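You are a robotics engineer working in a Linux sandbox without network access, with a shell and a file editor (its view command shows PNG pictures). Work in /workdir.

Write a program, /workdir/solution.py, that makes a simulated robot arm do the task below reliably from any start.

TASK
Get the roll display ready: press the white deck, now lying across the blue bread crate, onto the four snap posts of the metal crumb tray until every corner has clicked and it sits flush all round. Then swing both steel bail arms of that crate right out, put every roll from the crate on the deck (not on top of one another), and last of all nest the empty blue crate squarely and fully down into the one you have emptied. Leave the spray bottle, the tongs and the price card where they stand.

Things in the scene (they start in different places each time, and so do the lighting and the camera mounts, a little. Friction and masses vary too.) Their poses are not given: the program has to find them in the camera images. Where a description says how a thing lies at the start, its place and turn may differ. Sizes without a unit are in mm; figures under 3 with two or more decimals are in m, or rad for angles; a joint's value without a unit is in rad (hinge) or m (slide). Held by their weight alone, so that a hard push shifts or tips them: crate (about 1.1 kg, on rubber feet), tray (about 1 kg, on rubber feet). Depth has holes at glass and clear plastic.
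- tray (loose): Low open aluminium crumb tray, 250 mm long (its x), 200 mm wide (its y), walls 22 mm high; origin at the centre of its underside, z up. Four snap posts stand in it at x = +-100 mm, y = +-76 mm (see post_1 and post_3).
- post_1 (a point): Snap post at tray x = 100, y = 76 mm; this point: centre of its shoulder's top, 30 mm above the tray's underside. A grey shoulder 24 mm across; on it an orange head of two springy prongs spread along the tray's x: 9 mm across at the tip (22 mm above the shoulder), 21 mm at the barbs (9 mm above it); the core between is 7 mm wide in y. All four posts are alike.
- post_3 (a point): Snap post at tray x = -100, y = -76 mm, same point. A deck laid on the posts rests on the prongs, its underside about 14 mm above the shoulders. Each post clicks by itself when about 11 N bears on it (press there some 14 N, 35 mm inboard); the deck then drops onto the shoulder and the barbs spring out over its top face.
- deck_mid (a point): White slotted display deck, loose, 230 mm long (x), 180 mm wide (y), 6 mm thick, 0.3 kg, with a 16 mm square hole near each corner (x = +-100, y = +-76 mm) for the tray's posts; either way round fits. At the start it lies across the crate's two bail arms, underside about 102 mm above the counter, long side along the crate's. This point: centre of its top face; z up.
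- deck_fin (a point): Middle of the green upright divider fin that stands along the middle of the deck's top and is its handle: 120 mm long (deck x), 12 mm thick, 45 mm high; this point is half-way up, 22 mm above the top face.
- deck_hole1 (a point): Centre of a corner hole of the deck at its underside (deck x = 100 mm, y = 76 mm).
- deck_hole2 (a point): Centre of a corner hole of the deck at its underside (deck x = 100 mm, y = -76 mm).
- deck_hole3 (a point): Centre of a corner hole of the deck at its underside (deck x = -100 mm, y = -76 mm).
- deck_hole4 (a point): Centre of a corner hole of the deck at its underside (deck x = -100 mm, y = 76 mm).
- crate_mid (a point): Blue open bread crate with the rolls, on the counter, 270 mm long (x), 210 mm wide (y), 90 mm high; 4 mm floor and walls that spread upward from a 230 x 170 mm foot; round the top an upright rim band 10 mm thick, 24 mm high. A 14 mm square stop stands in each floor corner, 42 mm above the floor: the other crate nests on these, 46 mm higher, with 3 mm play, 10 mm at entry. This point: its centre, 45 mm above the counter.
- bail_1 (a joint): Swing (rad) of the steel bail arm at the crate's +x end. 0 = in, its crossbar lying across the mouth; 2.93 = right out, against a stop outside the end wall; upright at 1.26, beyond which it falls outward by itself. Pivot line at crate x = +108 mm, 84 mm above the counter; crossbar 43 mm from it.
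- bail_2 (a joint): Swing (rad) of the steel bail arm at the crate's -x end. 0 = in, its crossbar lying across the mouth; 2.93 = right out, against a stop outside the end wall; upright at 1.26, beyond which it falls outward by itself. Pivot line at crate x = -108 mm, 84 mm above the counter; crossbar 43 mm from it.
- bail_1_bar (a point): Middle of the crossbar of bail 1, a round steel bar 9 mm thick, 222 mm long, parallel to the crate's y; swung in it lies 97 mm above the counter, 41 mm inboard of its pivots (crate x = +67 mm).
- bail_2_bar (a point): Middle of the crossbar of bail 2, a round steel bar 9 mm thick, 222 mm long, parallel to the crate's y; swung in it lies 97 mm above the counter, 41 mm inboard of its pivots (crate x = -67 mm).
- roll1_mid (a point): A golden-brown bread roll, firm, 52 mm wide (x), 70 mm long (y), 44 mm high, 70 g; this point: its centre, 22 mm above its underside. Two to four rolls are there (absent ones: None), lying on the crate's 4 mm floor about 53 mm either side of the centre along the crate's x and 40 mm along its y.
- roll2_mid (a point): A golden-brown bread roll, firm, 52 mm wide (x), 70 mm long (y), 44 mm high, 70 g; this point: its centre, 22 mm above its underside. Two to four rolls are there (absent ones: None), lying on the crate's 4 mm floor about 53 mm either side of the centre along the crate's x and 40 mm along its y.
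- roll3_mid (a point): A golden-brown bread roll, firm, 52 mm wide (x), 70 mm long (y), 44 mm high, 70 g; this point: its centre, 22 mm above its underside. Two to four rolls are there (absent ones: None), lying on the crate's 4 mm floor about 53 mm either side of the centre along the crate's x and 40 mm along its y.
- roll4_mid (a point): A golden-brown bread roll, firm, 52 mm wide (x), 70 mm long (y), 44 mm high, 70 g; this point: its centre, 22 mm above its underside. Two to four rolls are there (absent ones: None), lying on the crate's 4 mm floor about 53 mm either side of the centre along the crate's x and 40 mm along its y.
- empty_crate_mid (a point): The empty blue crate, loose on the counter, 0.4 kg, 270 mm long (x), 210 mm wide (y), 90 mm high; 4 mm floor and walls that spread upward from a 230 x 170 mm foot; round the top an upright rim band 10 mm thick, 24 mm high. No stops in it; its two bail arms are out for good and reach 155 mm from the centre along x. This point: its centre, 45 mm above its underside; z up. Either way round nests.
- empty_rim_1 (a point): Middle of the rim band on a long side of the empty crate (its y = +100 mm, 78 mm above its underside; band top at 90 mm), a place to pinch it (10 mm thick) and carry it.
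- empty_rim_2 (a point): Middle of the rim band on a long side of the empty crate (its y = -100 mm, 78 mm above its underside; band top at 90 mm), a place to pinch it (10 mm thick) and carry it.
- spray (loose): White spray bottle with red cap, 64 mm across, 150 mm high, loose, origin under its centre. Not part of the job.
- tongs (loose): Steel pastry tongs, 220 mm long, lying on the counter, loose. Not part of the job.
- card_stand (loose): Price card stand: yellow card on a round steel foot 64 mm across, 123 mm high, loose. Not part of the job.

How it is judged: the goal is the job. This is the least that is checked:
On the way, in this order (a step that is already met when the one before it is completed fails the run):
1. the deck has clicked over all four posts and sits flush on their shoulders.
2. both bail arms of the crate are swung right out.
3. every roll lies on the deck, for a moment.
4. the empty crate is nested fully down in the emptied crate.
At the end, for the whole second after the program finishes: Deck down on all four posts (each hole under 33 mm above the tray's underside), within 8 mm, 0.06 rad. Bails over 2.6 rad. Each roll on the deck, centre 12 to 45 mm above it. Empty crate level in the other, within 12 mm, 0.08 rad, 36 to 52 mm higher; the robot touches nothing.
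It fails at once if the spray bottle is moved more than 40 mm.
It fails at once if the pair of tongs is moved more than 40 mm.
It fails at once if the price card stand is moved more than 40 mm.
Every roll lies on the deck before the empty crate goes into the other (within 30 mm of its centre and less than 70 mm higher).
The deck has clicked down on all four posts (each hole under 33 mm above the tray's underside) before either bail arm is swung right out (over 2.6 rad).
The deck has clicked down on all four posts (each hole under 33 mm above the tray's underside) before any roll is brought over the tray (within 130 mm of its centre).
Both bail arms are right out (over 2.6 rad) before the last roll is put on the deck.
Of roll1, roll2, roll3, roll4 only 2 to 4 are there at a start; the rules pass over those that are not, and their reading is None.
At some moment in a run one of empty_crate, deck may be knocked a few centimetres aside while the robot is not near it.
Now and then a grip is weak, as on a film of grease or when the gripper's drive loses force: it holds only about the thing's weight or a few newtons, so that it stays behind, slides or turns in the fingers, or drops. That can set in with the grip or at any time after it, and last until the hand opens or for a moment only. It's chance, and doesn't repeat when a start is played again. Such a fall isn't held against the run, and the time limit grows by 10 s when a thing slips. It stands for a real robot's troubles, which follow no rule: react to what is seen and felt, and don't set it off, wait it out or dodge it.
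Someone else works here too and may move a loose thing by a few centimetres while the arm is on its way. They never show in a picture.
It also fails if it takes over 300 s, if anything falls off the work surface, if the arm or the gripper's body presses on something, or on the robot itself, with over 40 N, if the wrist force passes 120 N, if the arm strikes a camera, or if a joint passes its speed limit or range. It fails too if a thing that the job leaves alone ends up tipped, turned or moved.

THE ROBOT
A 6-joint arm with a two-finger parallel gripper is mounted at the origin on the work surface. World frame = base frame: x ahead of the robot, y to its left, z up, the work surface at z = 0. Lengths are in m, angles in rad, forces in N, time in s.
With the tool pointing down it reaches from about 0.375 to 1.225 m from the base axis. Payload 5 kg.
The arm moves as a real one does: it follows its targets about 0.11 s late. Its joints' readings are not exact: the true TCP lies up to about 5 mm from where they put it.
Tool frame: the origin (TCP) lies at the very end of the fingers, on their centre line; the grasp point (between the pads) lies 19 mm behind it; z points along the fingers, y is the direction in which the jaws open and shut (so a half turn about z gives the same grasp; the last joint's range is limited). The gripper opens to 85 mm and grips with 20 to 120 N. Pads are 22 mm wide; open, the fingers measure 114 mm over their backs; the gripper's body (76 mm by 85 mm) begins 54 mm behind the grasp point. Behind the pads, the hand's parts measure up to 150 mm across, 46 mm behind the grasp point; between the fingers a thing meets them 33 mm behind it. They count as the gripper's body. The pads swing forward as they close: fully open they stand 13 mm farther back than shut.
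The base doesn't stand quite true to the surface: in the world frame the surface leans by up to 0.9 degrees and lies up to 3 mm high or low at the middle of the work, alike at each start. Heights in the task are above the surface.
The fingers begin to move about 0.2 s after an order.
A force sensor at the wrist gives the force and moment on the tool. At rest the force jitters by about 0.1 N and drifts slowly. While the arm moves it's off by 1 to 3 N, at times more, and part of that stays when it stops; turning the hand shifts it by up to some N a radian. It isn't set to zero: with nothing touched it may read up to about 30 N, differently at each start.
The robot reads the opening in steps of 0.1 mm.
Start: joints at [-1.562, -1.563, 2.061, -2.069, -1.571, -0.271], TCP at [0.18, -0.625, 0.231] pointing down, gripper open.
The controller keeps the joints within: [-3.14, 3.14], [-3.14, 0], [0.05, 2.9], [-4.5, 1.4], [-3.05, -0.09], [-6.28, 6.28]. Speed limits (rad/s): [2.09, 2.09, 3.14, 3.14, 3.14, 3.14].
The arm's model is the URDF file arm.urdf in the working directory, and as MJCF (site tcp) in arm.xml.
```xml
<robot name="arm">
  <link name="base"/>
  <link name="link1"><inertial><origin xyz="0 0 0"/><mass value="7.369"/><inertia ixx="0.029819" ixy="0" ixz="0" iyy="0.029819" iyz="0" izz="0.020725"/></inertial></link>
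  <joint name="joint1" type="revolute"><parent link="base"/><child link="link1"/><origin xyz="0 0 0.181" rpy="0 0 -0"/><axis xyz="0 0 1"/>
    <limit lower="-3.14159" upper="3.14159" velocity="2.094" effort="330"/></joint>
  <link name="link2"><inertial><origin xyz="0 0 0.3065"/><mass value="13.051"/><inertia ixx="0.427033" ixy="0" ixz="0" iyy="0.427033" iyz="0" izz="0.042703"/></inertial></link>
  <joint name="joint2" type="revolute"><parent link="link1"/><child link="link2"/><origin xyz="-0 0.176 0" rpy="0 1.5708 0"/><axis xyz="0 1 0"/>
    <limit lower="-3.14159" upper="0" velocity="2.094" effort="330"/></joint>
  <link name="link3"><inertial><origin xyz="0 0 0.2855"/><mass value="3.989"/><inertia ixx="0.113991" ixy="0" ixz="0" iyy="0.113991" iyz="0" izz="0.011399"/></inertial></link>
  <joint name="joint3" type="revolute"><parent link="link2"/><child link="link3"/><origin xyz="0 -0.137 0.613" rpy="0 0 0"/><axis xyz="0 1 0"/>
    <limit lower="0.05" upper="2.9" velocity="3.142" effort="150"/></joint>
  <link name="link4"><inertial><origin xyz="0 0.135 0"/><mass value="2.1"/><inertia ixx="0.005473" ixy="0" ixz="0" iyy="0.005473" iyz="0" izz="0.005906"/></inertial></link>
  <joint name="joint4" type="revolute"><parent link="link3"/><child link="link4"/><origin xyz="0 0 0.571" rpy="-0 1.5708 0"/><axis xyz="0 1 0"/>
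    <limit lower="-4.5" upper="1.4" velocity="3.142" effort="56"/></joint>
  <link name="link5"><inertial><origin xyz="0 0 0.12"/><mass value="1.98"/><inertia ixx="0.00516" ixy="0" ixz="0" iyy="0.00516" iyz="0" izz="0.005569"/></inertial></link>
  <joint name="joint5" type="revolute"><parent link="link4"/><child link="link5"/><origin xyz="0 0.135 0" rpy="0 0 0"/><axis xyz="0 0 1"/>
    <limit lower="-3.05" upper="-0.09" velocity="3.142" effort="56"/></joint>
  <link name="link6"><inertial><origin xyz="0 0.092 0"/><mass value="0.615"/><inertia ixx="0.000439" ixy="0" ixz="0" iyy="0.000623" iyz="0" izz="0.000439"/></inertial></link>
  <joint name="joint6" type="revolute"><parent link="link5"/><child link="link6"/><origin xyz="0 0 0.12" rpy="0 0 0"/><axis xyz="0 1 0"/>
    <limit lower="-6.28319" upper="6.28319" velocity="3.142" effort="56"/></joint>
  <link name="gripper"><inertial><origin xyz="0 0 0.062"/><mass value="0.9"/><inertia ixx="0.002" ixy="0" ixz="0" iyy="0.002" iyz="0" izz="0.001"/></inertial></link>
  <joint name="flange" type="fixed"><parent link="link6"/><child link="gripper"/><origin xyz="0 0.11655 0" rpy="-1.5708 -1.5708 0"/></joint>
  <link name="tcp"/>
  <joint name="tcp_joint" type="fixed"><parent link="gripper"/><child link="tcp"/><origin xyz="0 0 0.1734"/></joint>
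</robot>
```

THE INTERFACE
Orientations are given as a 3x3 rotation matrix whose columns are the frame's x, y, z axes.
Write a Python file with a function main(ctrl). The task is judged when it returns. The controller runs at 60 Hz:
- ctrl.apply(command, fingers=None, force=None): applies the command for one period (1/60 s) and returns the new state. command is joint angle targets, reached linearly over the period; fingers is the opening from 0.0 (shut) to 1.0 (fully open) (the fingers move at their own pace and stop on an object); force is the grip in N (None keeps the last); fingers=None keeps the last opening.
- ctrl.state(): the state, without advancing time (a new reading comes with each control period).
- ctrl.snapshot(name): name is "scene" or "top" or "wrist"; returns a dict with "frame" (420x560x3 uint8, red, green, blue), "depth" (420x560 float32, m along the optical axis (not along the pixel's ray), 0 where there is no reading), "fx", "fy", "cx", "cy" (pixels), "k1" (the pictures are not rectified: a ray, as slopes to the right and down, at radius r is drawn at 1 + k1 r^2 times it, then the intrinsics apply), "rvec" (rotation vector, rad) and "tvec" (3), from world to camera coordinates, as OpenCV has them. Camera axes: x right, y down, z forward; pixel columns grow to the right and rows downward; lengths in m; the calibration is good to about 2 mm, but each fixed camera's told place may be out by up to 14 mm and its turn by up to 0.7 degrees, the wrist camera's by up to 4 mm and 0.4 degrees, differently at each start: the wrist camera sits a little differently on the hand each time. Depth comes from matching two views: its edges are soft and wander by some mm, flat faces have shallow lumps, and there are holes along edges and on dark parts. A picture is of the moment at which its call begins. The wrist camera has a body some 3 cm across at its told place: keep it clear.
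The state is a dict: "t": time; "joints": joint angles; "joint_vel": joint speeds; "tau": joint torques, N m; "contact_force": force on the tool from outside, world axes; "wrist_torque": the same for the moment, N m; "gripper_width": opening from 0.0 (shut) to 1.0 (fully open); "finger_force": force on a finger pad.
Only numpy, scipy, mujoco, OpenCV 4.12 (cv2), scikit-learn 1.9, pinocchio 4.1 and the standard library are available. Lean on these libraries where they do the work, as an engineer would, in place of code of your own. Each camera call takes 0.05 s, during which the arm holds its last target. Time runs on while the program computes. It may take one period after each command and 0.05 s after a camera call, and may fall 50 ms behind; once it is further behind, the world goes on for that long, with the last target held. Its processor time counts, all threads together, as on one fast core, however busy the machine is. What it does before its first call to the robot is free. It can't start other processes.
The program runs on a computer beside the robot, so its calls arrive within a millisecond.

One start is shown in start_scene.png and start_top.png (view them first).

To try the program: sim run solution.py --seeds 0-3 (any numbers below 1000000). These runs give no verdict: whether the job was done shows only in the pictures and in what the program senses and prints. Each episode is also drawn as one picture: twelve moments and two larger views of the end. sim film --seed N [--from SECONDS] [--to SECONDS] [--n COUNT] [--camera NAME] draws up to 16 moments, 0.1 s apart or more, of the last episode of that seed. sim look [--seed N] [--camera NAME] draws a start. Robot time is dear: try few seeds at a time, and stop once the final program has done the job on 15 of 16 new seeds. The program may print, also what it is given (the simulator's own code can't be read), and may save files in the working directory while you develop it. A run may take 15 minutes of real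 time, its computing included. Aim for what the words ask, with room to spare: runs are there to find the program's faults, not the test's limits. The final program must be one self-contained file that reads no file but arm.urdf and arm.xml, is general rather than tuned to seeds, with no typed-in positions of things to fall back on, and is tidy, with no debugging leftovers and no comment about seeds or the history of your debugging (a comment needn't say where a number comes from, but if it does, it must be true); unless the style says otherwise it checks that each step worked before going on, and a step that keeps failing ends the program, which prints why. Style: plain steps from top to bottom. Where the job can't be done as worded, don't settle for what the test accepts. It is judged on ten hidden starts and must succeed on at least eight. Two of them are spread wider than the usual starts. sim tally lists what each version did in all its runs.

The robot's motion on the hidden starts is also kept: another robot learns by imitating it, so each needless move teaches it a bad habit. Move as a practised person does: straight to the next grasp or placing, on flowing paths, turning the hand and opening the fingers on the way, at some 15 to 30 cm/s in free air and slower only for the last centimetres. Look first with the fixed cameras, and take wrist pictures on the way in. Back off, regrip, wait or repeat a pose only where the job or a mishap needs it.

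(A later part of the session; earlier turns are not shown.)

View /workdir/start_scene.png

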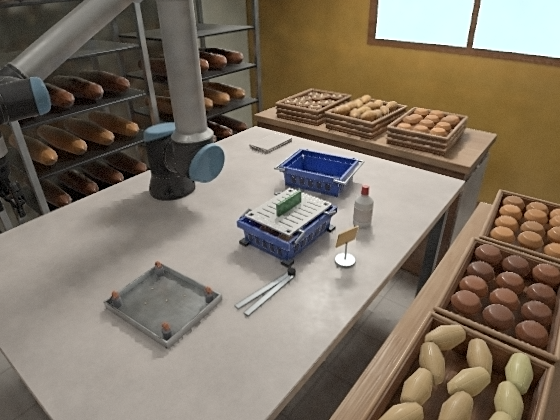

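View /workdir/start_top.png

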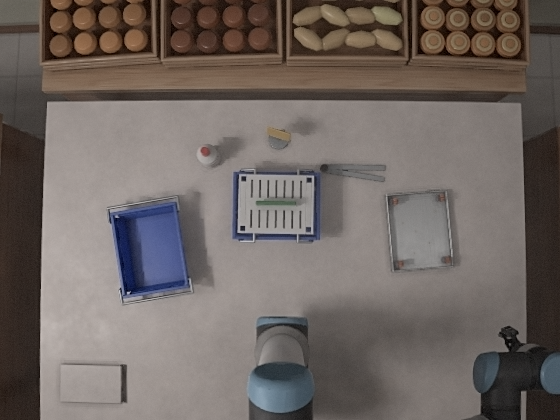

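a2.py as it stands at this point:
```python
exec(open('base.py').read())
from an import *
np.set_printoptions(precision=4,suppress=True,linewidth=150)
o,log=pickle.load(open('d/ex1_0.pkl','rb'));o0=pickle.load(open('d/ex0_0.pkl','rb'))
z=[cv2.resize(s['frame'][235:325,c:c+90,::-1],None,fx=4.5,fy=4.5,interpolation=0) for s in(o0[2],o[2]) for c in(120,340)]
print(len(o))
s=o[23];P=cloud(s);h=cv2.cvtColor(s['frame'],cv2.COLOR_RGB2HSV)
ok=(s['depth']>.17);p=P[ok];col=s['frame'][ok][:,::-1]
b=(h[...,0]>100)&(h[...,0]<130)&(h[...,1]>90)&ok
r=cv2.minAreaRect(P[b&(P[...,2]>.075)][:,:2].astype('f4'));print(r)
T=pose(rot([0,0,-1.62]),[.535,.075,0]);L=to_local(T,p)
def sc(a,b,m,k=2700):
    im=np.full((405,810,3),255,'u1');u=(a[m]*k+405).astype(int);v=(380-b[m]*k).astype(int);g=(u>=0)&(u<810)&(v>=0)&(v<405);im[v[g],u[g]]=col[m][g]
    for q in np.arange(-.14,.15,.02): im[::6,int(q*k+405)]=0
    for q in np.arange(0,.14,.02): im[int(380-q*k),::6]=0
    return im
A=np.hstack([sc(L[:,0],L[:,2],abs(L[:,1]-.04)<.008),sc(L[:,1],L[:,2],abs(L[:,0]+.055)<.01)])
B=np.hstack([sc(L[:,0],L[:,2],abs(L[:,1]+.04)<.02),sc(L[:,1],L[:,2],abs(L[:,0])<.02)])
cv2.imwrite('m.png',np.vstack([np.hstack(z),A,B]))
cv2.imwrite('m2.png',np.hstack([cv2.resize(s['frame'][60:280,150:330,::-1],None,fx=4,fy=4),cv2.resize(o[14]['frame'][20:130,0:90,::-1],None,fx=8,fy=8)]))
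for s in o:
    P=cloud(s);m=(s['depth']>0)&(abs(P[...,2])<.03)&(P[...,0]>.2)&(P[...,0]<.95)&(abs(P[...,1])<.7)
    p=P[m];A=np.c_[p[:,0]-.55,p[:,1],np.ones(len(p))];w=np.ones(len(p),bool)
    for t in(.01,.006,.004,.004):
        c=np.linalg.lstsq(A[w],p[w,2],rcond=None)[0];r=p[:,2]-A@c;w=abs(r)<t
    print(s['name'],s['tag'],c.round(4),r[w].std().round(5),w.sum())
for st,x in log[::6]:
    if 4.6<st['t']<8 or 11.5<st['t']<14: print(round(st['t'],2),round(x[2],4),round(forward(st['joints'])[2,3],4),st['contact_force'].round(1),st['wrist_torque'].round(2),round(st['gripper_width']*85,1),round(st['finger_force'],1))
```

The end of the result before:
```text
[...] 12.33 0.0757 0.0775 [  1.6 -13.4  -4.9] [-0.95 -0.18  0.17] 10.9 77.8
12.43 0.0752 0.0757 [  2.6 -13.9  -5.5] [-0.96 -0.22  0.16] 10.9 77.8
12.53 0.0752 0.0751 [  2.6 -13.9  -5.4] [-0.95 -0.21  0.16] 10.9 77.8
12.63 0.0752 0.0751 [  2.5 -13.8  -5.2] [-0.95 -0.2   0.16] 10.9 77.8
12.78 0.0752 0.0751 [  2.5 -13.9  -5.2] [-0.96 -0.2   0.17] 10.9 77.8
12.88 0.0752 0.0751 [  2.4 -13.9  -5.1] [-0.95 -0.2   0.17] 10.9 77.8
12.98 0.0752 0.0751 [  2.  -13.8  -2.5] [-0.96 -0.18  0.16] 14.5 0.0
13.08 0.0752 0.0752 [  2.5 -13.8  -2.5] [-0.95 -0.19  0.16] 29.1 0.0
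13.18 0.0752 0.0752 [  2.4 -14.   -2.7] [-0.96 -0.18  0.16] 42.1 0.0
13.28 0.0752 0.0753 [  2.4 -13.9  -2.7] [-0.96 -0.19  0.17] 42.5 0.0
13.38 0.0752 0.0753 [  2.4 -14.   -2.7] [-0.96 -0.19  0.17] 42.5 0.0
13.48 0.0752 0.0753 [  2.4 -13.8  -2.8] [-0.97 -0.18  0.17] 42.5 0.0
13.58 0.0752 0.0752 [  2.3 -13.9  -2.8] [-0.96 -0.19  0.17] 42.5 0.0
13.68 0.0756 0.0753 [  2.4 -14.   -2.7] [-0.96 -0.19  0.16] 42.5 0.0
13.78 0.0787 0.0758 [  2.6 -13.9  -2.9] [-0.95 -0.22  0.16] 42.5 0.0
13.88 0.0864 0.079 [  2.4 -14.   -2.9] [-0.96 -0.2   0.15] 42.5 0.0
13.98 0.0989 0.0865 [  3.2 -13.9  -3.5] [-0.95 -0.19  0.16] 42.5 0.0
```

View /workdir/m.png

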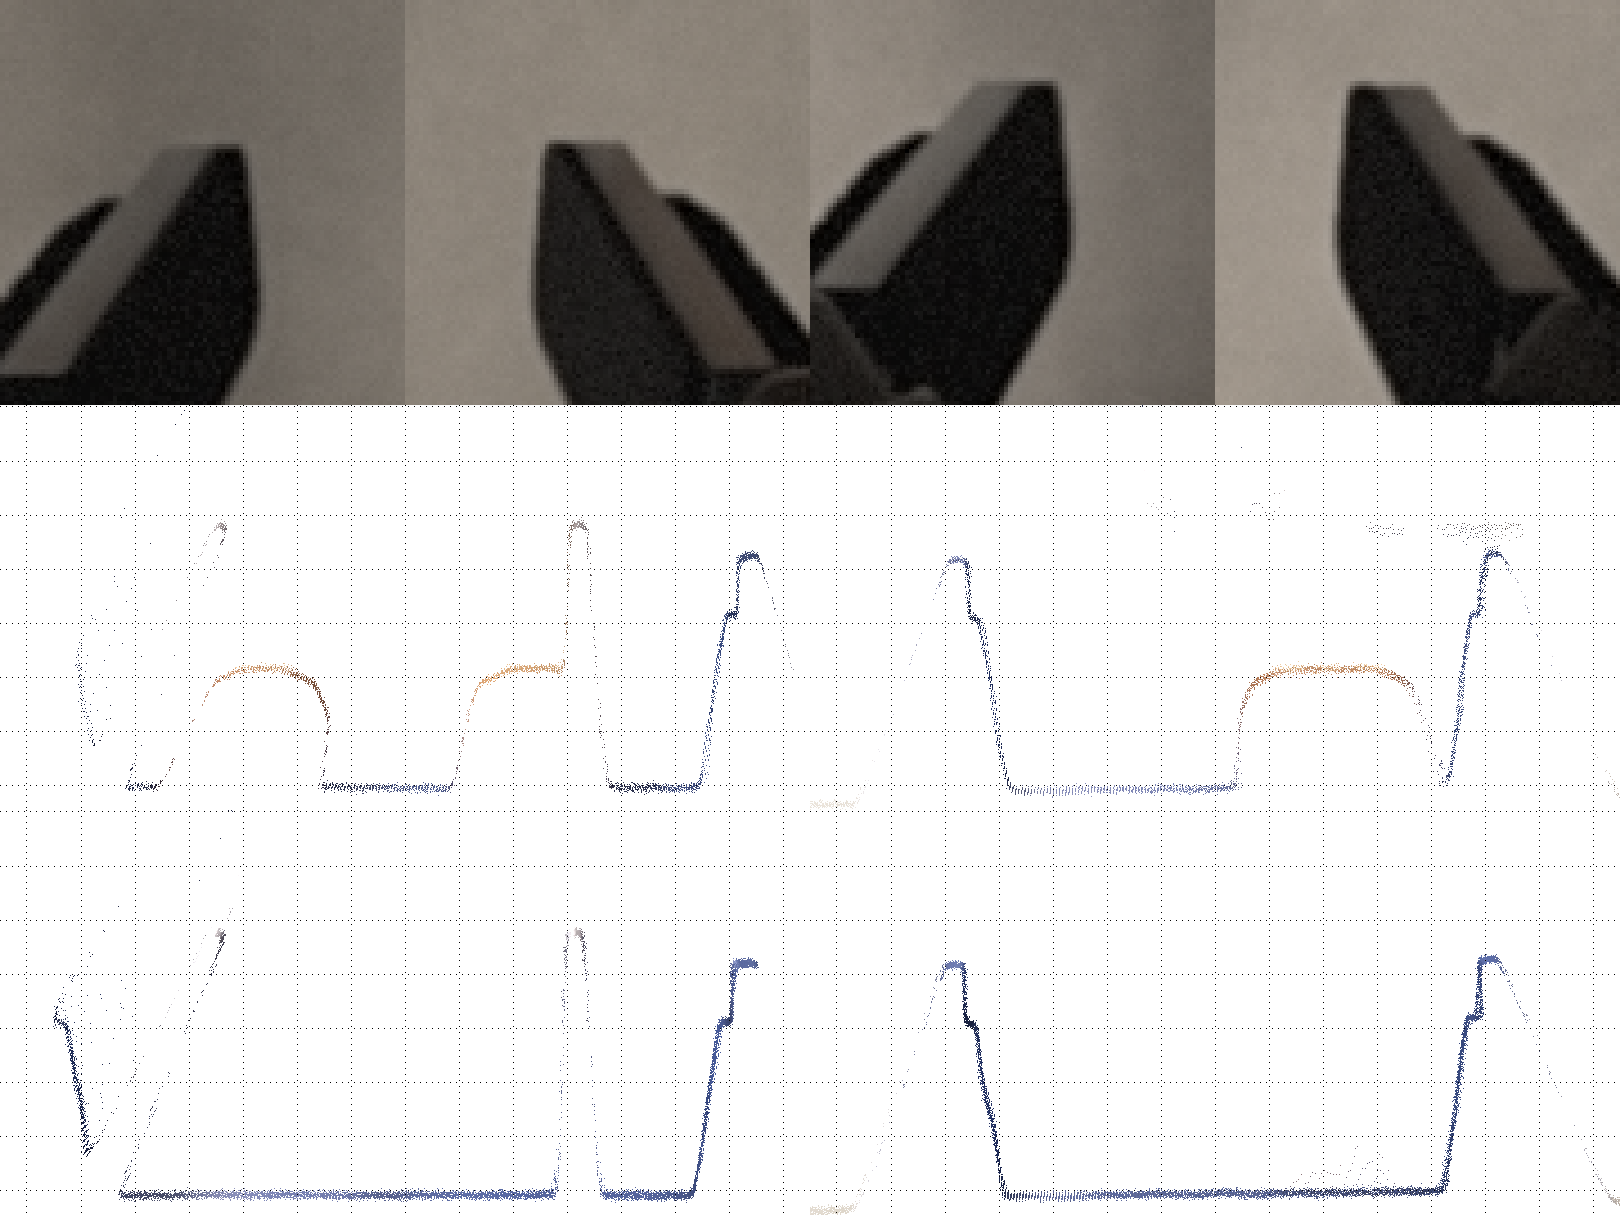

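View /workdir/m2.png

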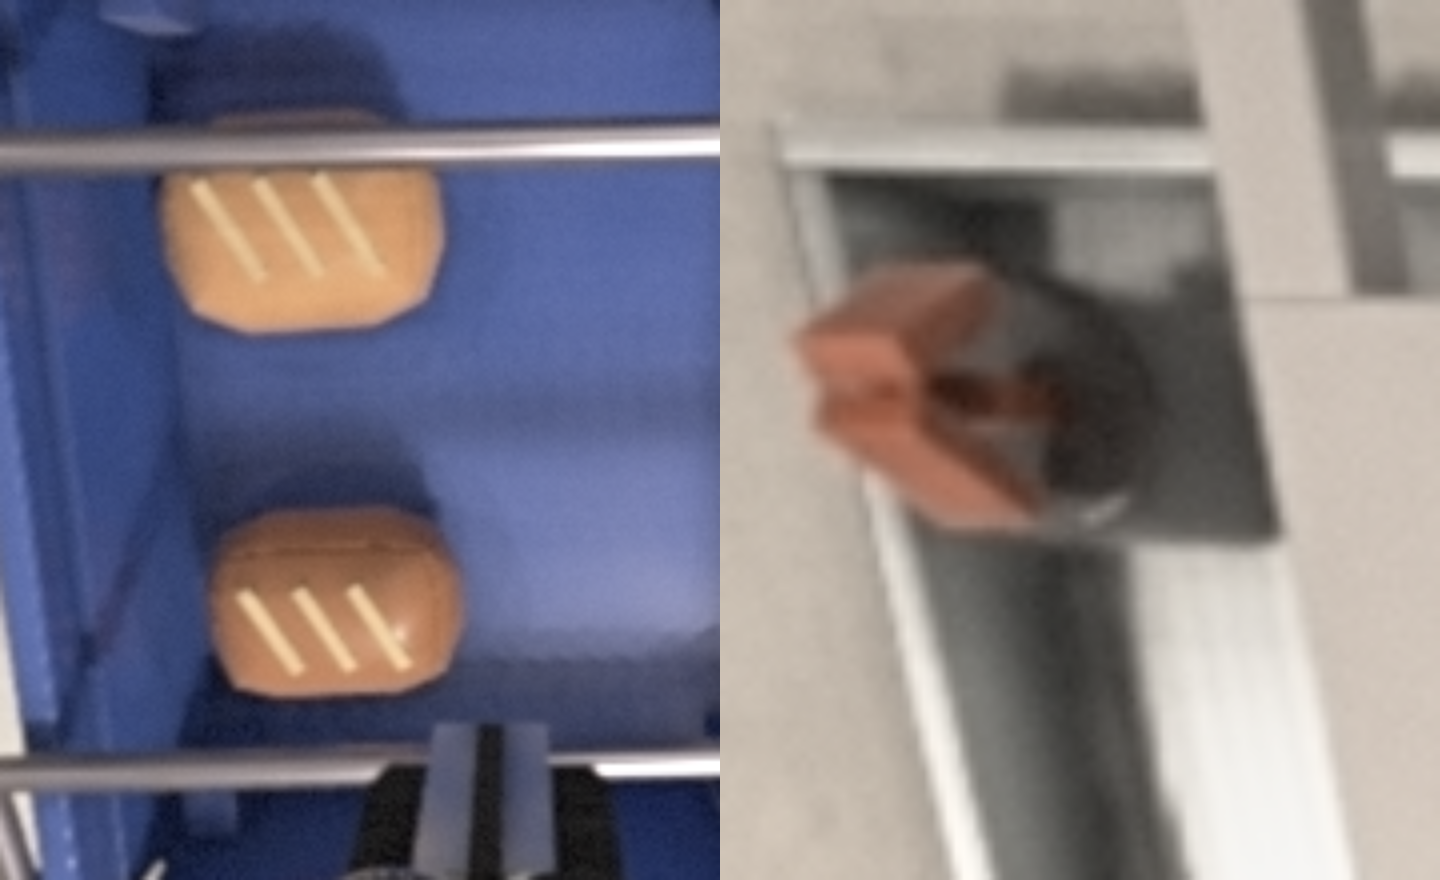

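```bash
cd /workdir; cat > p1.py <<'E'
"""Snap the deck onto the tray, swing out the bails, lay out the rolls and nest the crates.

Lengths are in m, angles in rad, forces in N.  A pose is a 4x4 matrix in the world frame.
"""
import itertools
from collections import deque

import cv2
import mujoco
import numpy as np
from scipy.spatial import cKDTree

cv2.setNumThreads(1)
MODEL = mujoco.MjModel.from_xml_path("arm.xml")
DATA = mujoco.MjData(MODEL)
DT = 1 / 60

# Tray and deck.  The deck's frame is at the centre of its top face.
POSTS = np.array([[0.1, 0.076], [0.1, -0.076], [-0.1, -0.076], [-0.1, 0.076]])
POST_HEAD = 0.043                # height of the middle of a post's orange head
DECK_FLUSH = 0.036               # height of the deck's top when it sits on the shoulders
DECK_ON_PRONGS = DECK_FLUSH + 0.014
DECK_ON_TIPS = DECK_FLUSH + 0.022
SLOTS = np.array([[0.025 * i, y] for i in range(-3, 4) for y in (-0.045, 0.045)])
SLOT_LENGTH = 0.054

# Crates.  A crate's frame is at the centre of its underside.
RIM_TOP = 0.090
NEST_HEIGHT = 0.046
CRATE_PROFILE = [(0.111, 0.004), (0.1215, 0.066), (0.125, 0.066), (0.125, 0.090),
                 (0.135, 0.090), (0.135, 0.066), (0.126, 0.066), (0.115, 0.0)]  # (half length, z)
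BAIL_PIVOT = (0.108, 0.084)
BAIL_RADIUS = 0.043
BAIL_REST = 0.307                # elevation of the crossbar at swing 0

ROLL_HEIGHT = 0.044
FULL_OPENING = 0.085
TIP_CORNER = np.array([0.011, FULL_OPENING / 2, -0.013])  # of an open pad, in the tool frame


class StepFailed(Exception):
    """A step keeps failing; the message says why."""


# ---------------------------------------------------------------- geometry

def rot(vector):
    return cv2.Rodrigues(np.asarray(vector, float))[0]


def pose(p=(0, 0, 0), R=np.eye(3)):
    T = np.eye(4)
    T[:3, :3], T[:3, 3] = R, p
    return T


def planar(x, y, yaw, z=0.0):
    return pose((x, y, z), rot([0, 0, yaw]))


def to_world(T, points):
    return np.asarray(points) @ T[:3, :3].T + T[:3, 3]


def to_local(T, points):
    return (np.asarray(points) - T[:3, 3]) @ T[:3, :3]


def relative(A, B):
    return np.linalg.inv(A) @ B


def raised(T, height):
    return pose((0, 0, height)) @ T


def wrap(angle, period=2 * np.pi):
    return (angle + period / 2) % period - period / 2


def yaw_of(T):
    return np.arctan2(T[1, 0], T[0, 0])


def tilt_of(T):
    return np.arccos(np.clip(abs(T[2, 2]), 0, 1))


def tilt_vector(normal):
    """Rotation vector that turns the vertical into this normal."""
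    axis = np.array([-normal[1], normal[0], 0.0])
    sine = np.linalg.norm(axis)
    return axis * np.arctan2(sine, normal[2]) / max(sine, 1e-12)


def levelled(T, plane):
    """The pose that lies flat on the plane under T."""
    local = relative(plane, T)
    return plane @ planar(local[0, 3], local[1, 3], yaw_of(local))


def thinned(points, count):
    return points[::max(1, len(points) // count)]


def fit_plane(points, start, gates):
    """Refines a plane (a pose whose z is the normal) on the points near it."""
    T = start
    for gate in gates:
        local = to_local(T, points)
        local = local[np.abs(local[:, 2]) < gate]
        if len(local) < 30:
            break
        A = np.c_[local[:, :2], np.ones(len(local))]
        a, b, c = np.linalg.solve(A.T @ A + np.diag([1e-3, 1e-3, 0]), A.T @ local[:, 2])
        T = T @ pose((0, 0, c), rot(tilt_vector([-a, -b, 1])))
    return T


def main_plane(points, gate):
    """The upward-facing plane that holds most of the points."""
    points = thinned(points, 500)
    a, b, c = points[np.random.default_rng(0).integers(len(points), size=(3, 120))]
    normals = np.cross(b - a, c - a)
    normals /= np.linalg.norm(normals, axis=1, keepdims=True) + 1e-12
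    normals *= np.sign(normals[:, 2:])
    support = (np.abs(points @ normals.T - np.sum(a * normals, 1)) < gate).sum(0)
    best = np.argmax(support * (normals[:, 2] > 0.5))
    return fit_plane(points, pose(a[best], rot(tilt_vector(normals[best]))), [gate] * 3)


def rectangle(xy):
    """Smallest rectangle round the points: centre, length, width, yaw of the long side."""
    centre, (a, b), degrees = cv2.minAreaRect(np.float32(xy))
    return np.array(centre), max(a, b), min(a, b), np.radians(degrees) + (b > a) * np.pi / 2


def align(model, seen):
    """Planar pose that carries the model's 2-D points onto the seen ones."""
    a, b = model @ [1, 1j], seen @ [1, 1j]
    yaw = np.angle(np.sum((b - b.mean()) * np.conj(a - a.mean())))
    shift = b.mean() - a.mean() * np.exp(1j * yaw)
    return planar(shift.real, shift.imag, yaw)


def at_height(xy, z):
    return np.c_[xy, np.full(len(xy), z)]


def blobs(mask, least):
    """Row and column indices of each connected patch with at least so many pixels."""
    _, labels, stats, _ = cv2.connectedComponentsWithStats(mask.astype(np.uint8))
    for label, (x, y, w, h, area) in enumerate(stats):
        if label and area >= least:
            rows, cols = np.nonzero(labels[y:y + h, x:x + w] == label)
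            yield rows + y, cols + x


# ---------------------------------------------------------------- pictures

class Picture:
    """One camera picture with its points in the world, colour masks and the counter's plane."""
    ray_tables = {}

    def __init__(self, name, raw, camera, hand, counter, tray=None):
        self.name, self.camera, self.hand = name, camera, hand
        self.frame, self.depth = raw["frame"], raw["depth"]
        self.focal, self.centre = np.array([raw["fx"], raw["fy"]]), np.array([raw["cx"], raw["cy"]])
        self.k1 = raw["k1"]
        if name not in self.ray_tables:
            grid = np.dstack(np.meshgrid(*map(np.arange, self.depth.shape[::-1])))
            self.ray_tables[name] = np.float32(self.rays(grid))
        self.xyz = cv2.transform(self.ray_tables[name] * self.depth[..., None], camera[:3])

        # Pixels on a jump in depth float between two surfaces and are left out.
        jump = cv2.morphologyEx(self.depth, cv2.MORPH_GRADIENT, np.ones((3, 3)))
        self.valid = self.depth > 0
        self.solid = self.valid & (jump < 0.04 * self.depth)

        sparse = np.s_[::6, ::6]
        points, colours = self.xyz[sparse][self.solid[sparse]], self.frame[sparse][self.solid[sparse]]
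        bare = (colours.min(1) > 0.6 * colours.max(1)) & (np.linalg.norm(points, axis=1) < 1.1)
        if tray is not None:
            bare &= np.any(np.abs(to_local(tray, points)[:, :2]) > [0.145, 0.12], axis=1)
        self.counter = fit_plane(points[bare], counter, (0.025, 0.012, 0.006, 0.004, 0.003))
        self.height = cv2.transform(self.xyz, np.linalg.inv(self.counter)[2:3])
        bare &= np.abs(to_local(self.counter, points)[:, 2]) < 0.005
        self.counter_points = points[bare]

        grey = np.median(colours[bare], axis=0) if bare.sum() > 30 else np.ones(3)
        balanced = cv2.transform(self.frame, np.diag(grey.min() / grey))
        self.hsv = cv2.cvtColor(balanced, cv2.COLOR_RGB2HSV)
        self.blue = self.coloured((104, 90, 20), (128, 255, 255))
        self.green = self.coloured((45, 65, 25), (85, 255, 255))
        self.orange = self.coloured((0, 70, 35), (23, 255, 255)) | self.coloured((174, 70, 35), (180, 255, 255))

    def coloured(self, low, high):
        return cv2.inRange(self.hsv, low, high) > 0

    def rays(self, pixels):
        """Rays of unit depth, in camera axes, through (column, row) pixels."""
        drawn = slopes = (np.asarray(pixels, float) - self.centre) / self.focal
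        for _ in range(4):
            slopes = drawn / (1 + self.k1 * (slopes[..., :1] ** 2 + slopes[..., 1:] ** 2))
        return np.concatenate([slopes, np.ones_like(slopes[..., :1])], -1)

    def project(self, points):
        local = to_local(self.camera, points)
        slopes = local[..., :2] / local[..., 2:]
        return slopes * (1 + self.k1 * (slopes[..., :1] ** 2 + slopes[..., 1:] ** 2)) * self.focal + self.centre

    def on_plane(self, pixels, plane):
        """Where the pixels' rays meet a plane, in that plane's x and y."""
        camera = relative(plane, self.camera)
        rays = self.rays(pixels) @ camera[:3, :3].T
        return camera[:2, 3] - rays[..., :2] * camera[2, 3] / rays[..., 2:]

    def points(self, mask, step=1):
        grid = np.s_[::step, ::step]
        return self.xyz[grid][(mask & self.solid)[grid]].astype(float)

    def within(self, outline):
        """Drops the colours that lie beyond the counter's outline or high above it."""
        region = np.zeros(self.depth.shape, np.uint8)
        cv2.fillConvexPoly(region, np.int32(self.project(outline)), 1)
        keep = (region > 0) & ~(self.valid & (self.height > 0.2))
        for mask in (self.blue, self.green, self.orange):
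            mask &= keep


def mount_error(picture):
    """True place of the wrist camera less its told place, in tool axes, from the open fingertips."""
    value = picture.frame.max(2).astype(float)
    tips = picture.hand @ pose((0, 0, TIP_CORNER[2]))
    seen = []
    for side in (1, -1):
        corner, heel = picture.project(to_world(picture.hand, TIP_CORNER * [[1, side, 1], [-1, side, 1]]))
        inward = 1 if corner[0] < picture.centre[0] else -1
        col, row = np.int32(corner) - 22
        window = value[row:row + 75, col:col + 45][:, ::inward]
        background = np.median(window[:, -6:])
        dark = np.clip((0.75 * background - window) / (0.35 * background), 0, 1)
        top = np.argmax(dark[:, 4:].sum(1) > 3)
        rows = np.arange(top + 8, min(top + 26, 75))
        last = 44 - np.argmax(dark[rows, ::-1] > 0.5, axis=1)
        edge = np.mean([c - 1.5 + dark[r, c - 1:c + 3].sum() for r, c in zip(rows, last)])
        edge = col + (edge if inward > 0 else 44 - edge)
        front = picture.on_plane([edge, row + top - 0.5], tips)[0]
        seen.append((front, picture.on_plane([edge, row + rows.mean()], tips)[1]))
    (front_a, y_a), (front_b, y_b) = seen
    camera = relative(tips, picture.camera)[:3, 3]
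    scale = FULL_OPENING / (y_a - y_b)
    middle = np.array([(front_a + front_b) / 2, (y_a + y_b) / 2, 0])
    error = [TIP_CORNER[0], 0, 0] + (camera - middle) * scale - camera
    trusted = abs(front_a - front_b) < 0.002 and np.abs(error).max() < 0.007
    return error if trusted else np.zeros(3)


# ---------------------------------------------------------------- finding things

def find_deck(picture):
    """Rough pose of the deck from its green fin and the plate round it, or None."""
    patches = [b for b in blobs(picture.green, 25) if picture.valid[b].sum() > 20]
    if not patches:
        return None
    fin = max(patches, key=lambda b: len(b[0]))
    fin = thinned(picture.xyz[fin][picture.valid[fin]].astype(float), 1500)
    points = picture.points(picture.hsv[..., 1] < 60, 3 if picture.name == "wrist" else 1)
    points = points[np.linalg.norm(points - np.median(fin, 0), axis=1) < 0.085]
    if len(points) < 100:
        return None
    plane = main_plane(points, 0.004)
    xy = to_local(plane, fin)[:, :2]
    xy = xy[np.linalg.norm(xy - np.median(xy, 0), axis=1) < 0.1]
    along = np.linalg.eigh(np.cov(xy.T))[1][:, 1]
    centre = np.median(xy, 0)
    centre += along * np.percentile((xy - centre) @ along, [1, 99]).mean()
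    return plane @ planar(*centre, np.arctan2(along[1], along[0]))


def fit_deck(picture, guess):
    """Exact pose of the deck from a wrist picture: its plane from depth, the rest from its slots."""
    points = picture.points((picture.hsv[..., 1] < 60) & (picture.hsv[..., 2] > 45), 4)
    local = to_local(guess, points)
    points = points[np.all(np.abs(local) < [0.1, 0.075, 0.025], axis=1)]
    if len(points) < 100:
        return None
    plane = fit_plane(points, guess, (0.015, 0.008, 0.004, 0.002, 0.002))

    # The plate as seen from straight above, one cell per millimetre.
    half = 140
    cells = np.dstack(np.meshgrid(*[np.arange(-half, half + 1, 10) * 1e-3] * 2))
    corners = picture.project(to_world(plane, at_height(cells.reshape(-1, 2), 0))).reshape(cells.shape)
    index = np.float32(np.dstack(np.meshgrid(*[np.arange(2 * half + 1) / 10] * 2)))
    pixels = cv2.remap(np.float32(corners), index, None, cv2.INTER_LINEAR)
    grey = cv2.remap(picture.hsv[..., 2], pixels, None, cv2.INTER_LINEAR)
    off_plane = cv2.transform(picture.xyz, np.linalg.inv(plane)[2:3])
    flat = cv2.medianBlur(cv2.remap(np.uint8(np.abs(off_plane) < 0.004), pixels, None, cv2.INTER_NEAREST), 5) > 0
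    dark = grey < 0.72 * cv2.morphologyEx(grey, cv2.MORPH_CLOSE, np.ones((11, 11)))

    centres, turns = [], []
    for rows, cols in blobs(dark, 150):
        xy = (np.c_[cols, rows] - half) * 1e-3
        centre, length, width, yaw = rectangle(xy)
        if abs(length - SLOT_LENGTH) < 0.0035 and width < 0.009 and flat[rows, cols].mean() > 0.6:
            centres.append(xy.mean(0))
            turns.append(wrap(yaw - np.pi / 2, np.pi))
    if len(centres) < 3:
        return None
    centres = np.array(centres)

    # Try each slot as the first one seen; slots that would lie on plain white count against it.
    turn, best, best_score = np.median(turns), None, 2.5
    turned = SLOTS @ rot([0, 0, turn])[:2, :2].T
    for shift in (centres[:3, None] - turned).reshape(-1, 2):
        distance = np.linalg.norm(centres[:, None] - (turned + shift), axis=2)
        matched = distance.min(1) < 0.005
        col, row = np.clip(np.int32((turned + shift) * 1e3 + half + 0.5), 0, 2 * half).T
        missing = flat[row, col] & ~dark[row, col] & (distance.min(0) > 0.005)
        score = matched.sum() - (~matched).sum() - missing.sum() - 5 * np.linalg.norm(shift)
        if score > best_score:
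            best, best_score = align(SLOTS[distance.argmin(1)[matched]], centres[matched]), score
    return None if best is None else plane @ best


def post_heads(picture):
    """Places, in the counter's plane, of the orange patches that may be post heads, and their areas."""
    plane = picture.counter @ pose((0, 0, POST_HEAD))
    places, areas = [], []
    for rows, cols in blobs(picture.orange, 40 if picture.name == "wrist" else 3):
        heights = picture.height[rows, cols][picture.valid[rows, cols]]
        if len(heights) and not 0 < np.median(heights) < 0.07:
            continue
        corners = np.concatenate([np.c_[cols, rows] + [dx, dy] for dx in (-0.5, 0.5) for dy in (-0.5, 0.5)])
        hull = cv2.convexHull(np.float32(corners))[:, 0]
        moments = cv2.moments(np.float32(picture.on_plane(hull, plane) * 1e3))
        if moments["m00"] < 800:
            places.append(np.array([moments["m10"], moments["m01"]]) / moments["m00"] * 1e-3)
            areas.append(moments["m00"] * 1e-6)
    return np.reshape(places, (-1, 2)), np.array(areas)


def match_posts(places, plane, tolerance, guess=None):
    """Pose of the tray that explains most of the places: three of them, or two with a guess."""
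    best, best_score = None, 2.5 if guess is None else 1.5
    for pair in itertools.combinations(range(len(places)), 2):
        span = np.linalg.norm(places[pair[0]] - places[pair[1]])
        for posts in itertools.permutations(range(4), 2):
            if abs(span - np.linalg.norm(POSTS[posts[0]] - POSTS[posts[1]])) > tolerance:
                continue
            T = align(POSTS[list(posts)], places[list(pair)])
            distance = np.linalg.norm(to_world(T, at_height(POSTS, 0))[:, None, :2] - places, axis=2)
            matched = distance.min(1) < tolerance
            T = plane @ align(POSTS[matched], places[distance.argmin(1)[matched]])
            score = matched.sum() - 10 * distance.min(1)[matched].mean()
            if guess is not None:
                offset = relative(guess, T)
                score -= 5 * np.linalg.norm(offset[:2, 3]) + abs(yaw_of(offset))
            if score > best_score:
                best, best_score = T, score
    return best


def crate_surface():
    """Points and outward normals all over a crate."""
    spacing = 0.005
    x, y = np.meshgrid(np.arange(-0.11, 0.111, spacing), np.arange(-0.08, 0.081, spacing))
    points, normals = [at_height(np.c_[x.ravel(), y.ravel()], 0.004)], [np.tile([0, 0, 1.0], (x.size, 1))]
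    for start, end in zip(np.array(CRATE_PROFILE), np.array(CRATE_PROFILE[1:])):
        length = np.linalg.norm(end - start)
        out, up = np.array([start[1] - end[1], end[0] - start[0]]) / length
        count = int(np.ceil(length / spacing))
        for share in (np.arange(count) + 0.5) / count:
            half, z = start + share * (end - start)
            for quarter in range(4):
                reach, run = (half, half - 0.03) if quarter % 2 == 0 else (half - 0.03, half)
                along = np.linspace(-run, run, int(2 * run / spacing))
                R = rot([0, 0, quarter * np.pi / 2])
                points.append(at_height(np.c_[np.full(len(along), reach), along], z) @ R.T)
                normals.append(np.tile(R @ [out, 0, up], (len(along), 1)))
    return np.concatenate(points), np.concatenate(normals)


CRATE_POINTS, CRATE_NORMALS = crate_surface()
CRATE_TREE = cKDTree(CRATE_POINTS)


def fit_crate(picture, points, guess, gates=(0.04, 0.03, 0.02, 0.012, 0.008, 0.006, 0.005, 0.005)):
    """Point-to-plane ICP of a crate; gives its pose and the share of the points near it that it explains."""
    points = thinned(points[np.linalg.norm(to_local(guess, points) - [0, 0, 0.045], axis=1) < 0.21], 900)
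    facing = np.sum((to_local(guess, picture.camera[:3, 3]) - CRATE_POINTS) * CRATE_NORMALS, 1) > 0
    surface, normals = CRATE_POINTS[facing], CRATE_NORMALS[facing]
    tree, T, share = cKDTree(surface, balanced_tree=False), guess, 0.0
    for gate in gates:
        local = to_local(T, points)
        distance, index = tree.query(local, distance_upper_bound=gate)
        near = np.isfinite(distance)
        if near.sum() < 60:
            return guess, 0.0
        local, index, share = local[near], index[near], near.mean()
        error = np.sum((local - surface[index]) * normals[index], 1)
        J = np.c_[normals[index], np.cross(local, normals[index])]
        weighted = J / (1 + (3 * error / gate) ** 2)[:, None]
        step = np.linalg.solve(weighted.T @ J + np.diag([2, 2, 2, 0.01, 0.01, 0.01]), weighted.T @ error)
        T = T @ pose(step[:3], rot(step[3:]))
    return T, share


def find_crates(picture):
    """Rough poses of the crates standing on the counter, from their blue outlines in the top picture."""
    rim = picture.counter @ pose((0, 0, RIM_TOP))
    mask = cv2.morphologyEx(np.uint8(picture.blue), cv2.MORPH_CLOSE, np.ones((5, 5)))
    crates = []
    for rows, cols in blobs(mask, 1500):
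        centre, length, width, yaw = rectangle(picture.on_plane(np.c_[cols, rows], rim))
        if abs(length - 0.27) < 0.03 and abs(width - 0.21) < 0.03:
            crates.append(picture.counter @ planar(*centre, yaw))
    return crates


def bail_bar(side, swing):
    """Middle of a crossbar in the crate's frame."""
    elevation = swing + BAIL_REST
    return np.array([side * (BAIL_PIVOT[0] - BAIL_RADIUS * np.cos(elevation)), 0,
                     BAIL_PIVOT[1] + BAIL_RADIUS * np.sin(elevation)])


def bail_swing(picture, crate, side):
    """Swing at which a wrist picture shows the crossbar, or None if it is not seen."""
    points = to_local(crate, picture.points(~picture.blue & ~picture.orange & (picture.height > 0.06)))
    points = points[(np.abs(points[:, 1]) < 0.09) & (to_local(picture.hand, to_world(crate, points))[:, 2] > 0.01)]
    x, z = BAIL_PIVOT[0] - side * points[:, 0], points[:, 2] - 0.004 - BAIL_PIVOT[1]
    swing = wrap(np.arctan2(z, x) - np.pi / 2) + np.pi / 2 - BAIL_REST
    swing = swing[(np.abs(np.hypot(x, z) - BAIL_RADIUS) < 0.007) & (swing > -0.25) & (swing < 3.2)]
    return np.median(swing) if len(swing) > 40 else None


def find_rolls(picture):
    """Poses of the rolls in view, each at the middle of the roll's top with x along its length."""
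    close = picture.name == "wrist"
    cell = 0.002 if close else 0.004
    mask = cv2.morphologyEx(np.uint8(picture.orange), cv2.MORPH_CLOSE, np.ones((9, 9) if close else (3, 3))) > 0
    points = to_local(picture.counter, picture.points(mask & (picture.height > 0.02)))
    if len(points) < 30:
        return []
    origin = points[:, :2].min(0)
    index = np.int32((points[:, :2] - origin) / cell + 0.5)
    heights = np.zeros(index.max(0) + 1, np.float32)
    np.maximum.at(heights, tuple(index.T), points[:, 2])
    heights = cv2.medianBlur(cv2.morphologyEx(heights, cv2.MORPH_CLOSE, np.ones((2, 2))), 3)
    reach = int(0.02 / cell) * 2 + 1
    caps = (heights > 0.03) & (heights > cv2.dilate(heights, np.ones((reach, reach))) - (0.008 if close else 0.012))
    rolls = []
    for cells in blobs(caps, 7e-4 / cell ** 2):
        centre, length, width, yaw = rectangle(np.transpose(cells) * cell + origin)
        if length < 0.085 and width > 0.022:
            rolls.append(picture.counter @ planar(*centre, yaw, np.percentile(heights[cells], 70)))
    return rolls
E
cat > t1.py <<'E'
exec(open('p1.py').read())
import pickle,time
np.set_printoptions(precision=4,suppress=True,linewidth=150)
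def mk(s,err=np.zeros(3),counter=None,tray=None):
    R=rot(s['rvec']);cam=pose(-R.T@np.ravel(s['tvec']),R.T);H=s['T'] if 'T' in s else pose(*s['fk'])
    if s['name']=='wrist': cam=pose(H[:3,:3]@err)@cam
    return Picture(s['name'],s,cam,H,pose((.55,0,0)) if counter is None else counter,tray)
def sh(T): return 'None' if T is None else f"{(T[:3,3]*1e3).round(1)} yaw {yaw_of(T):.4f} n {T[:2,2].round(4)}"
if __name__=='__main__':
  o,log=pickle.load(open('d/ex1_0.pkl','rb'));o0=pickle.load(open('d/ex0_0.pkl','rb'))
  for O in(o0,o):
    print('mount',[mount_error(mk(s))*1e3 for s in O[2:7]])
    e=mount_error(mk(O[2]));top=mk(O[0]);pl,ar=post_heads(top);tray=match_posts(pl,top.counter,.008);print('tray',sh(tray),len(pl))
    print('crates',[sh(c) for c in find_crates(top)]);print('deck',sh(find_deck(top)),sh(find_deck(mk(O[1]))))
    for i,s in enumerate(O):
        if s['name']!='wrist': continue
        t=time.process_time();p=mk(s,e,tray=tray);t1=time.process_time();g=find_deck(p);t2=time.process_time();d=None if g is None else fit_deck(p,g);t3=time.process_time()
        print(i,s.get('tag'),f'{t1-t:.3f} {t2-t1:.3f} {t3-t2:.3f}','deck',sh(d),'| hand',sh(None if d is None else relative(p.hand,d)),'h',None if d is None else round(relative(p.counter,d)[2,3],4))
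        pl,ar=post_heads(p)
        if len(pl)>1: print('    posts',sh(match_posts(pl,p.counter,.005,tray)),(ar*1e6).round(),np.linalg.norm(pl[:,None]-pl,axis=2)[np.triu_indices(len(pl),1)])
  cr=planar(.535,.075,-1.62,-.005)
  for i in(4,5,21,22,23,26):
    p=mk(o[i],e,tray=tray);t=time.process_time();T,share=fit_crate(p,p.points(p.blue,2),cr);t1=time.process_time();r=find_rolls(p);t2=time.process_time()
    print(i,sh(T),round(share,2),f'{t1-t:.3f} {t2-t1:.3f}',bail_swing(p,T,1),bail_swing(p,T,-1),[sh(relative(T,x)) for x in r])
  for i in(15,16): print([sh(x) for x in find_rolls(mk(o[i])) if x[0,3]<.9])
E
OMP_NUM_THREADS=1 python t1.py
```

```text
mount [array([ 4.9575, -1.014 ,  3.4688]), array([0., 0., 0.]), array([0., 0., 0.]), array([0., 0., 0.]), array([0., 0., 0.])]
tray [ 519.9 -390.    -2.5] yaw 0.0366 n [-0.0101 -0.0004] 20
crates ['[429.1 401.2  -3.1] yaw 2.6697 n [-0.0101 -0.0004]']
deck None None
2 None 0.005 0.000 0.000 deck None | hand None h None
3 None 0.004 0.003 0.007 deck [ 654.2 -100.4  107.5] yaw 1.4853 n [-0.0132 -0.0074] | hand [ -39.9 -295.7  192.5] yaw -1.9763 n [-0.0081  0.0127] h 0.1076
    posts [ 519.8 -384.6   -4.5] yaw 0.0663 n [-0.0142 -0.0085] [207. 229. 195. 231.] [0.1529 0.1973 0.2498 0.2496 0.1981 0.1521]
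4 None 0.005 0.003 0.007 deck [562.8 -91.7 105.2] yaw 1.4762 n [-0.0089 -0.0081] | hand [  40.9 -205.   114.8] yaw -1.1972 n [-0.0107  0.0053] h 0.1077
    posts [ 518.7 -384.    -5. ] yaw 0.0671 n [-0.0081 -0.0071] [188. 277. 243. 323.] [0.1507 0.1984 0.2492 0.2492 0.1983 0.151 ]
5 None 0.006 0.004 0.007 deck [559.4 -91.1 102.8] yaw 1.4876 n [-0.0074 -0.0059] | hand [-64.1  76.4 197.2] yaw -1.2086 n [-0.0087  0.0037] h 0.1077
6 None 0.006 0.001 0.000 deck None | hand None h None
mount [array([-0.0478, -0.7596,  0.5926]), array([ 1.2835, -1.5424, -2.1176]), array([0., 0., 0.]), array([0., 0., 0.]), array([0., 0., 0.])]
tray [473.3 362.7  -9.2] yaw -0.1368 n [-0.0127  0.0022] 8
crates ['[ 555.5 -391.2   -6.6] yaw 2.7338 n [-0.0127  0.0022]']
deck [536.   80.9 102.5] yaw 1.5474 n [-0.0845 -0.0015] [536.7  83.  104.8] yaw 1.5232 n [-0.0259  0.0442]
2  0.005 0.001 0.000 deck None | hand None h None
3 in 0.006 0.001 0.000 deck None | hand None h None
4 in 0.005 0.003 0.007 deck [531.6  89.9 101.6] yaw 1.4861 n [-0.0107 -0.0019] | hand [-97.4 -47.4 137.3] yaw -3.0457 n [0.0018 0.0106] h 0.1081
5 above 0.006 0.003 0.007 deck [531.3  89.9 101.5] yaw 1.4816 n [-0.0117  0.0001] | hand [  1.4   2.5 138.5] yaw -3.0845 n [0.0003 0.0117] h 0.108
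6 down 0.005 0.003 0.007 deck [531.2  89.8 101.3] yaw 1.4831 n [-0.0111  0.0004] | hand [ 1.1  1.6 93. ] yaw -3.1081 n [0.0003 0.0107] h 0.108
7 held 0.005 0.003 0.007 deck [530.6  89.6 101.8] yaw 1.4827 n [-0.0098 -0.0009] | hand [ 0.5 -0.1 13.7] yaw 3.1375 n [0.0018 0.009 ] h 0.1081
8 lifted 0.005 0.004 0.008 deck [530.2  89.6 133.3] yaw 1.4804 n [-0.0044 -0.0019] | hand [ 0.5 -0.2 13.7] yaw 3.1396 n [0.0023 0.0047] h 0.1397
11 carry 0.005 0.004 0.008 deck [513.2 133.  133.3] yaw 1.8492 n [-0.0036 -0.0031] | hand [ 0.4 -0.3 13.7] yaw -3.1377 n [0.0018 0.0047] h 0.1401
12 carry 0.005 0.004 0.008 deck [487.8 195.7 133.3] yaw 2.3951 n [-0.0011 -0.0044] | hand [ 0.5  0.1 13.7] yaw -3.1407 n [0.0018 0.0043] h 0.1405
13 carry 0.005 0.004 0.008 deck [466.8 248.  133.3] yaw 2.8470 n [ 0.001  -0.0052] | hand [ 0.3  0.  13.7] yaw -3.1414 n [0.002  0.0049] h 0.1402
    posts None [ 37. 233.] [0.383]
14 stage 0.005 0.004 0.009 deck [459.8 265.5 133.3] yaw 2.9973 n [ 0.0015 -0.005 ] | hand [ 0.4  0.1 13.7] yaw -3.1396 n [0.0018 0.0049] h 0.1404
    posts [469.8 365.1  -7.2] yaw -0.1462 n [-0.0148  0.0025] [113. 374. 327. 378.] [0.0715 0.365  0.4315 0.2937 0.3666 0.1982]
17 over 0.005 0.004 0.009 deck [460.8 273.2 129. ] yaw 3.0020 n [ 0.0018 -0.0051] | hand [ 0.3  0.3 13.7] yaw 3.1388 n [0.0023 0.0049] h 0.1364
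    posts [469.4 365.2  -7.5] yaw -0.1459 n [-0.0126  0.002 ] [291. 330. 375.] [0.2857 0.3608 0.1983]
18 hover 0.005 0.004 0.009 deck [473.8 364.1  78.3] yaw 3.0035 n [ 0.0019 -0.0045] | hand [ 0.3  0.5 13.7] yaw 3.1375 n [0.0021 0.0044] h 0.0859
19 low 0.005 0.003 0.007 deck [473.8 364.3  61.3] yaw 3.0007 n [ 0.0015 -0.0045] | hand [ 0.3  0.2 13.7] yaw 3.1403 n [0.0017 0.0044] h 0.0689
20 released 0.006 0.003 0.006 deck [473.5 364.3  50.3] yaw 2.9957 n [-0.0098  0.0002] | hand [ -0.2   0.5 149.7] yaw -3.1380 n [-0.0097  0.0012] h 0.0582
    posts [471.9 365.   -7.9] yaw -0.1463 n [-0.0099  0.0014] [97. 93.] [0.1558]
21 tocrate 0.005 0.003 0.007 deck [474.3 364.1  50.5] yaw 2.9963 n [-0.009   0.0008] | hand [-96.9 -65.  157.9] yaw 2.5083 n [-0.007   0.0057] h 0.0582
    posts None [ 29. 581. 157.] [0.0217 0.1573 0.1602]
22 tocrate 0.005 0.001 0.000 deck None | hand None h None
23 crate 0.006 0.001 0.000 deck None | hand None h None
26 crate2 0.005 0.003 0.006 deck [427.2 373.6  50.9] yaw 2.9871 n [-0.0089 -0.0022] | hand [-128.8 -272.7  149.1] yaw -3.0796 n [-0.0086  0.003 ] h 0.0584
4 [541.3  80.   -5.8] yaw -1.6433 n [-0.0113 -0.0019] 0.95 0.009 0.001 0.16609596942511978 0.16565720956779678 []
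5 [539.5  78.6  -5.9] yaw -1.6415 n [-0.01   -0.0025] 1.0 0.007 0.001 0.16904601980539752 0.15660779246496953 []
21 [538.5  76.3  -6.5] yaw -1.6414 n [-0.0096 -0.0004] 0.97 0.006 0.001 -0.07003236732290324 0.01266778917524286 []
22 [539.1  77.2  -6.1] yaw -1.6430 n [-0.0113  0.    ] 0.98 0.007 0.002 -0.012011554723728335 -0.007065384103512706 ['[46.8 42.1 48.7] yaw 1.7537 n [0.0004 0.0003]', '[-53.9  39.9  48.1] yaw -1.4986 n [0.0004 0.0003]']
23 [539.5  78.   -5.9] yaw -1.6435 n [-0.0118 -0.0009] 0.98 0.007 0.002 -0.00023898365189595205 -0.023204652360704847 ['[43.1 42.2 48.8] yaw -1.5888 n [-0.0005 -0.0001]', '[-52.5  40.   48. ] yaw 1.6435 n [-0.0005 -0.0001]']
26 [540.9  79.3  -6. ] yaw -1.6424 n [-0.0103 -0.0007] 0.97 0.007 0.002 -0.005598725488589029 -0.009978252715588443 ['[47.9 43.1 48.3] yaw -1.4992 n [-0.0003  0.0002]', '[-53.2  40.8  48.3] yaw -1.4992 n [-0.0003  0.0002]']
['[581.7  30.9  50.7] yaw 3.0172 n [-0.0133  0.0019]', '[587.1 124.5  52.2] yaw -3.1416 n [-0.0133  0.0019]']
['[-734.9  -55.3  291.3] yaw 0.4637 n [-0.0091  0.0069]', '[ 535.4 1136.5   86.3] yaw 0.7854 n [-0.0091  0.0069]', '[ 623.4 1065.9   75.6] yaw 1.3258 n [-0.0091  0.0069]', '[ 628.2 1151.3   81.2] yaw 1.1903 n [-0.0091  0.0069]']
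```

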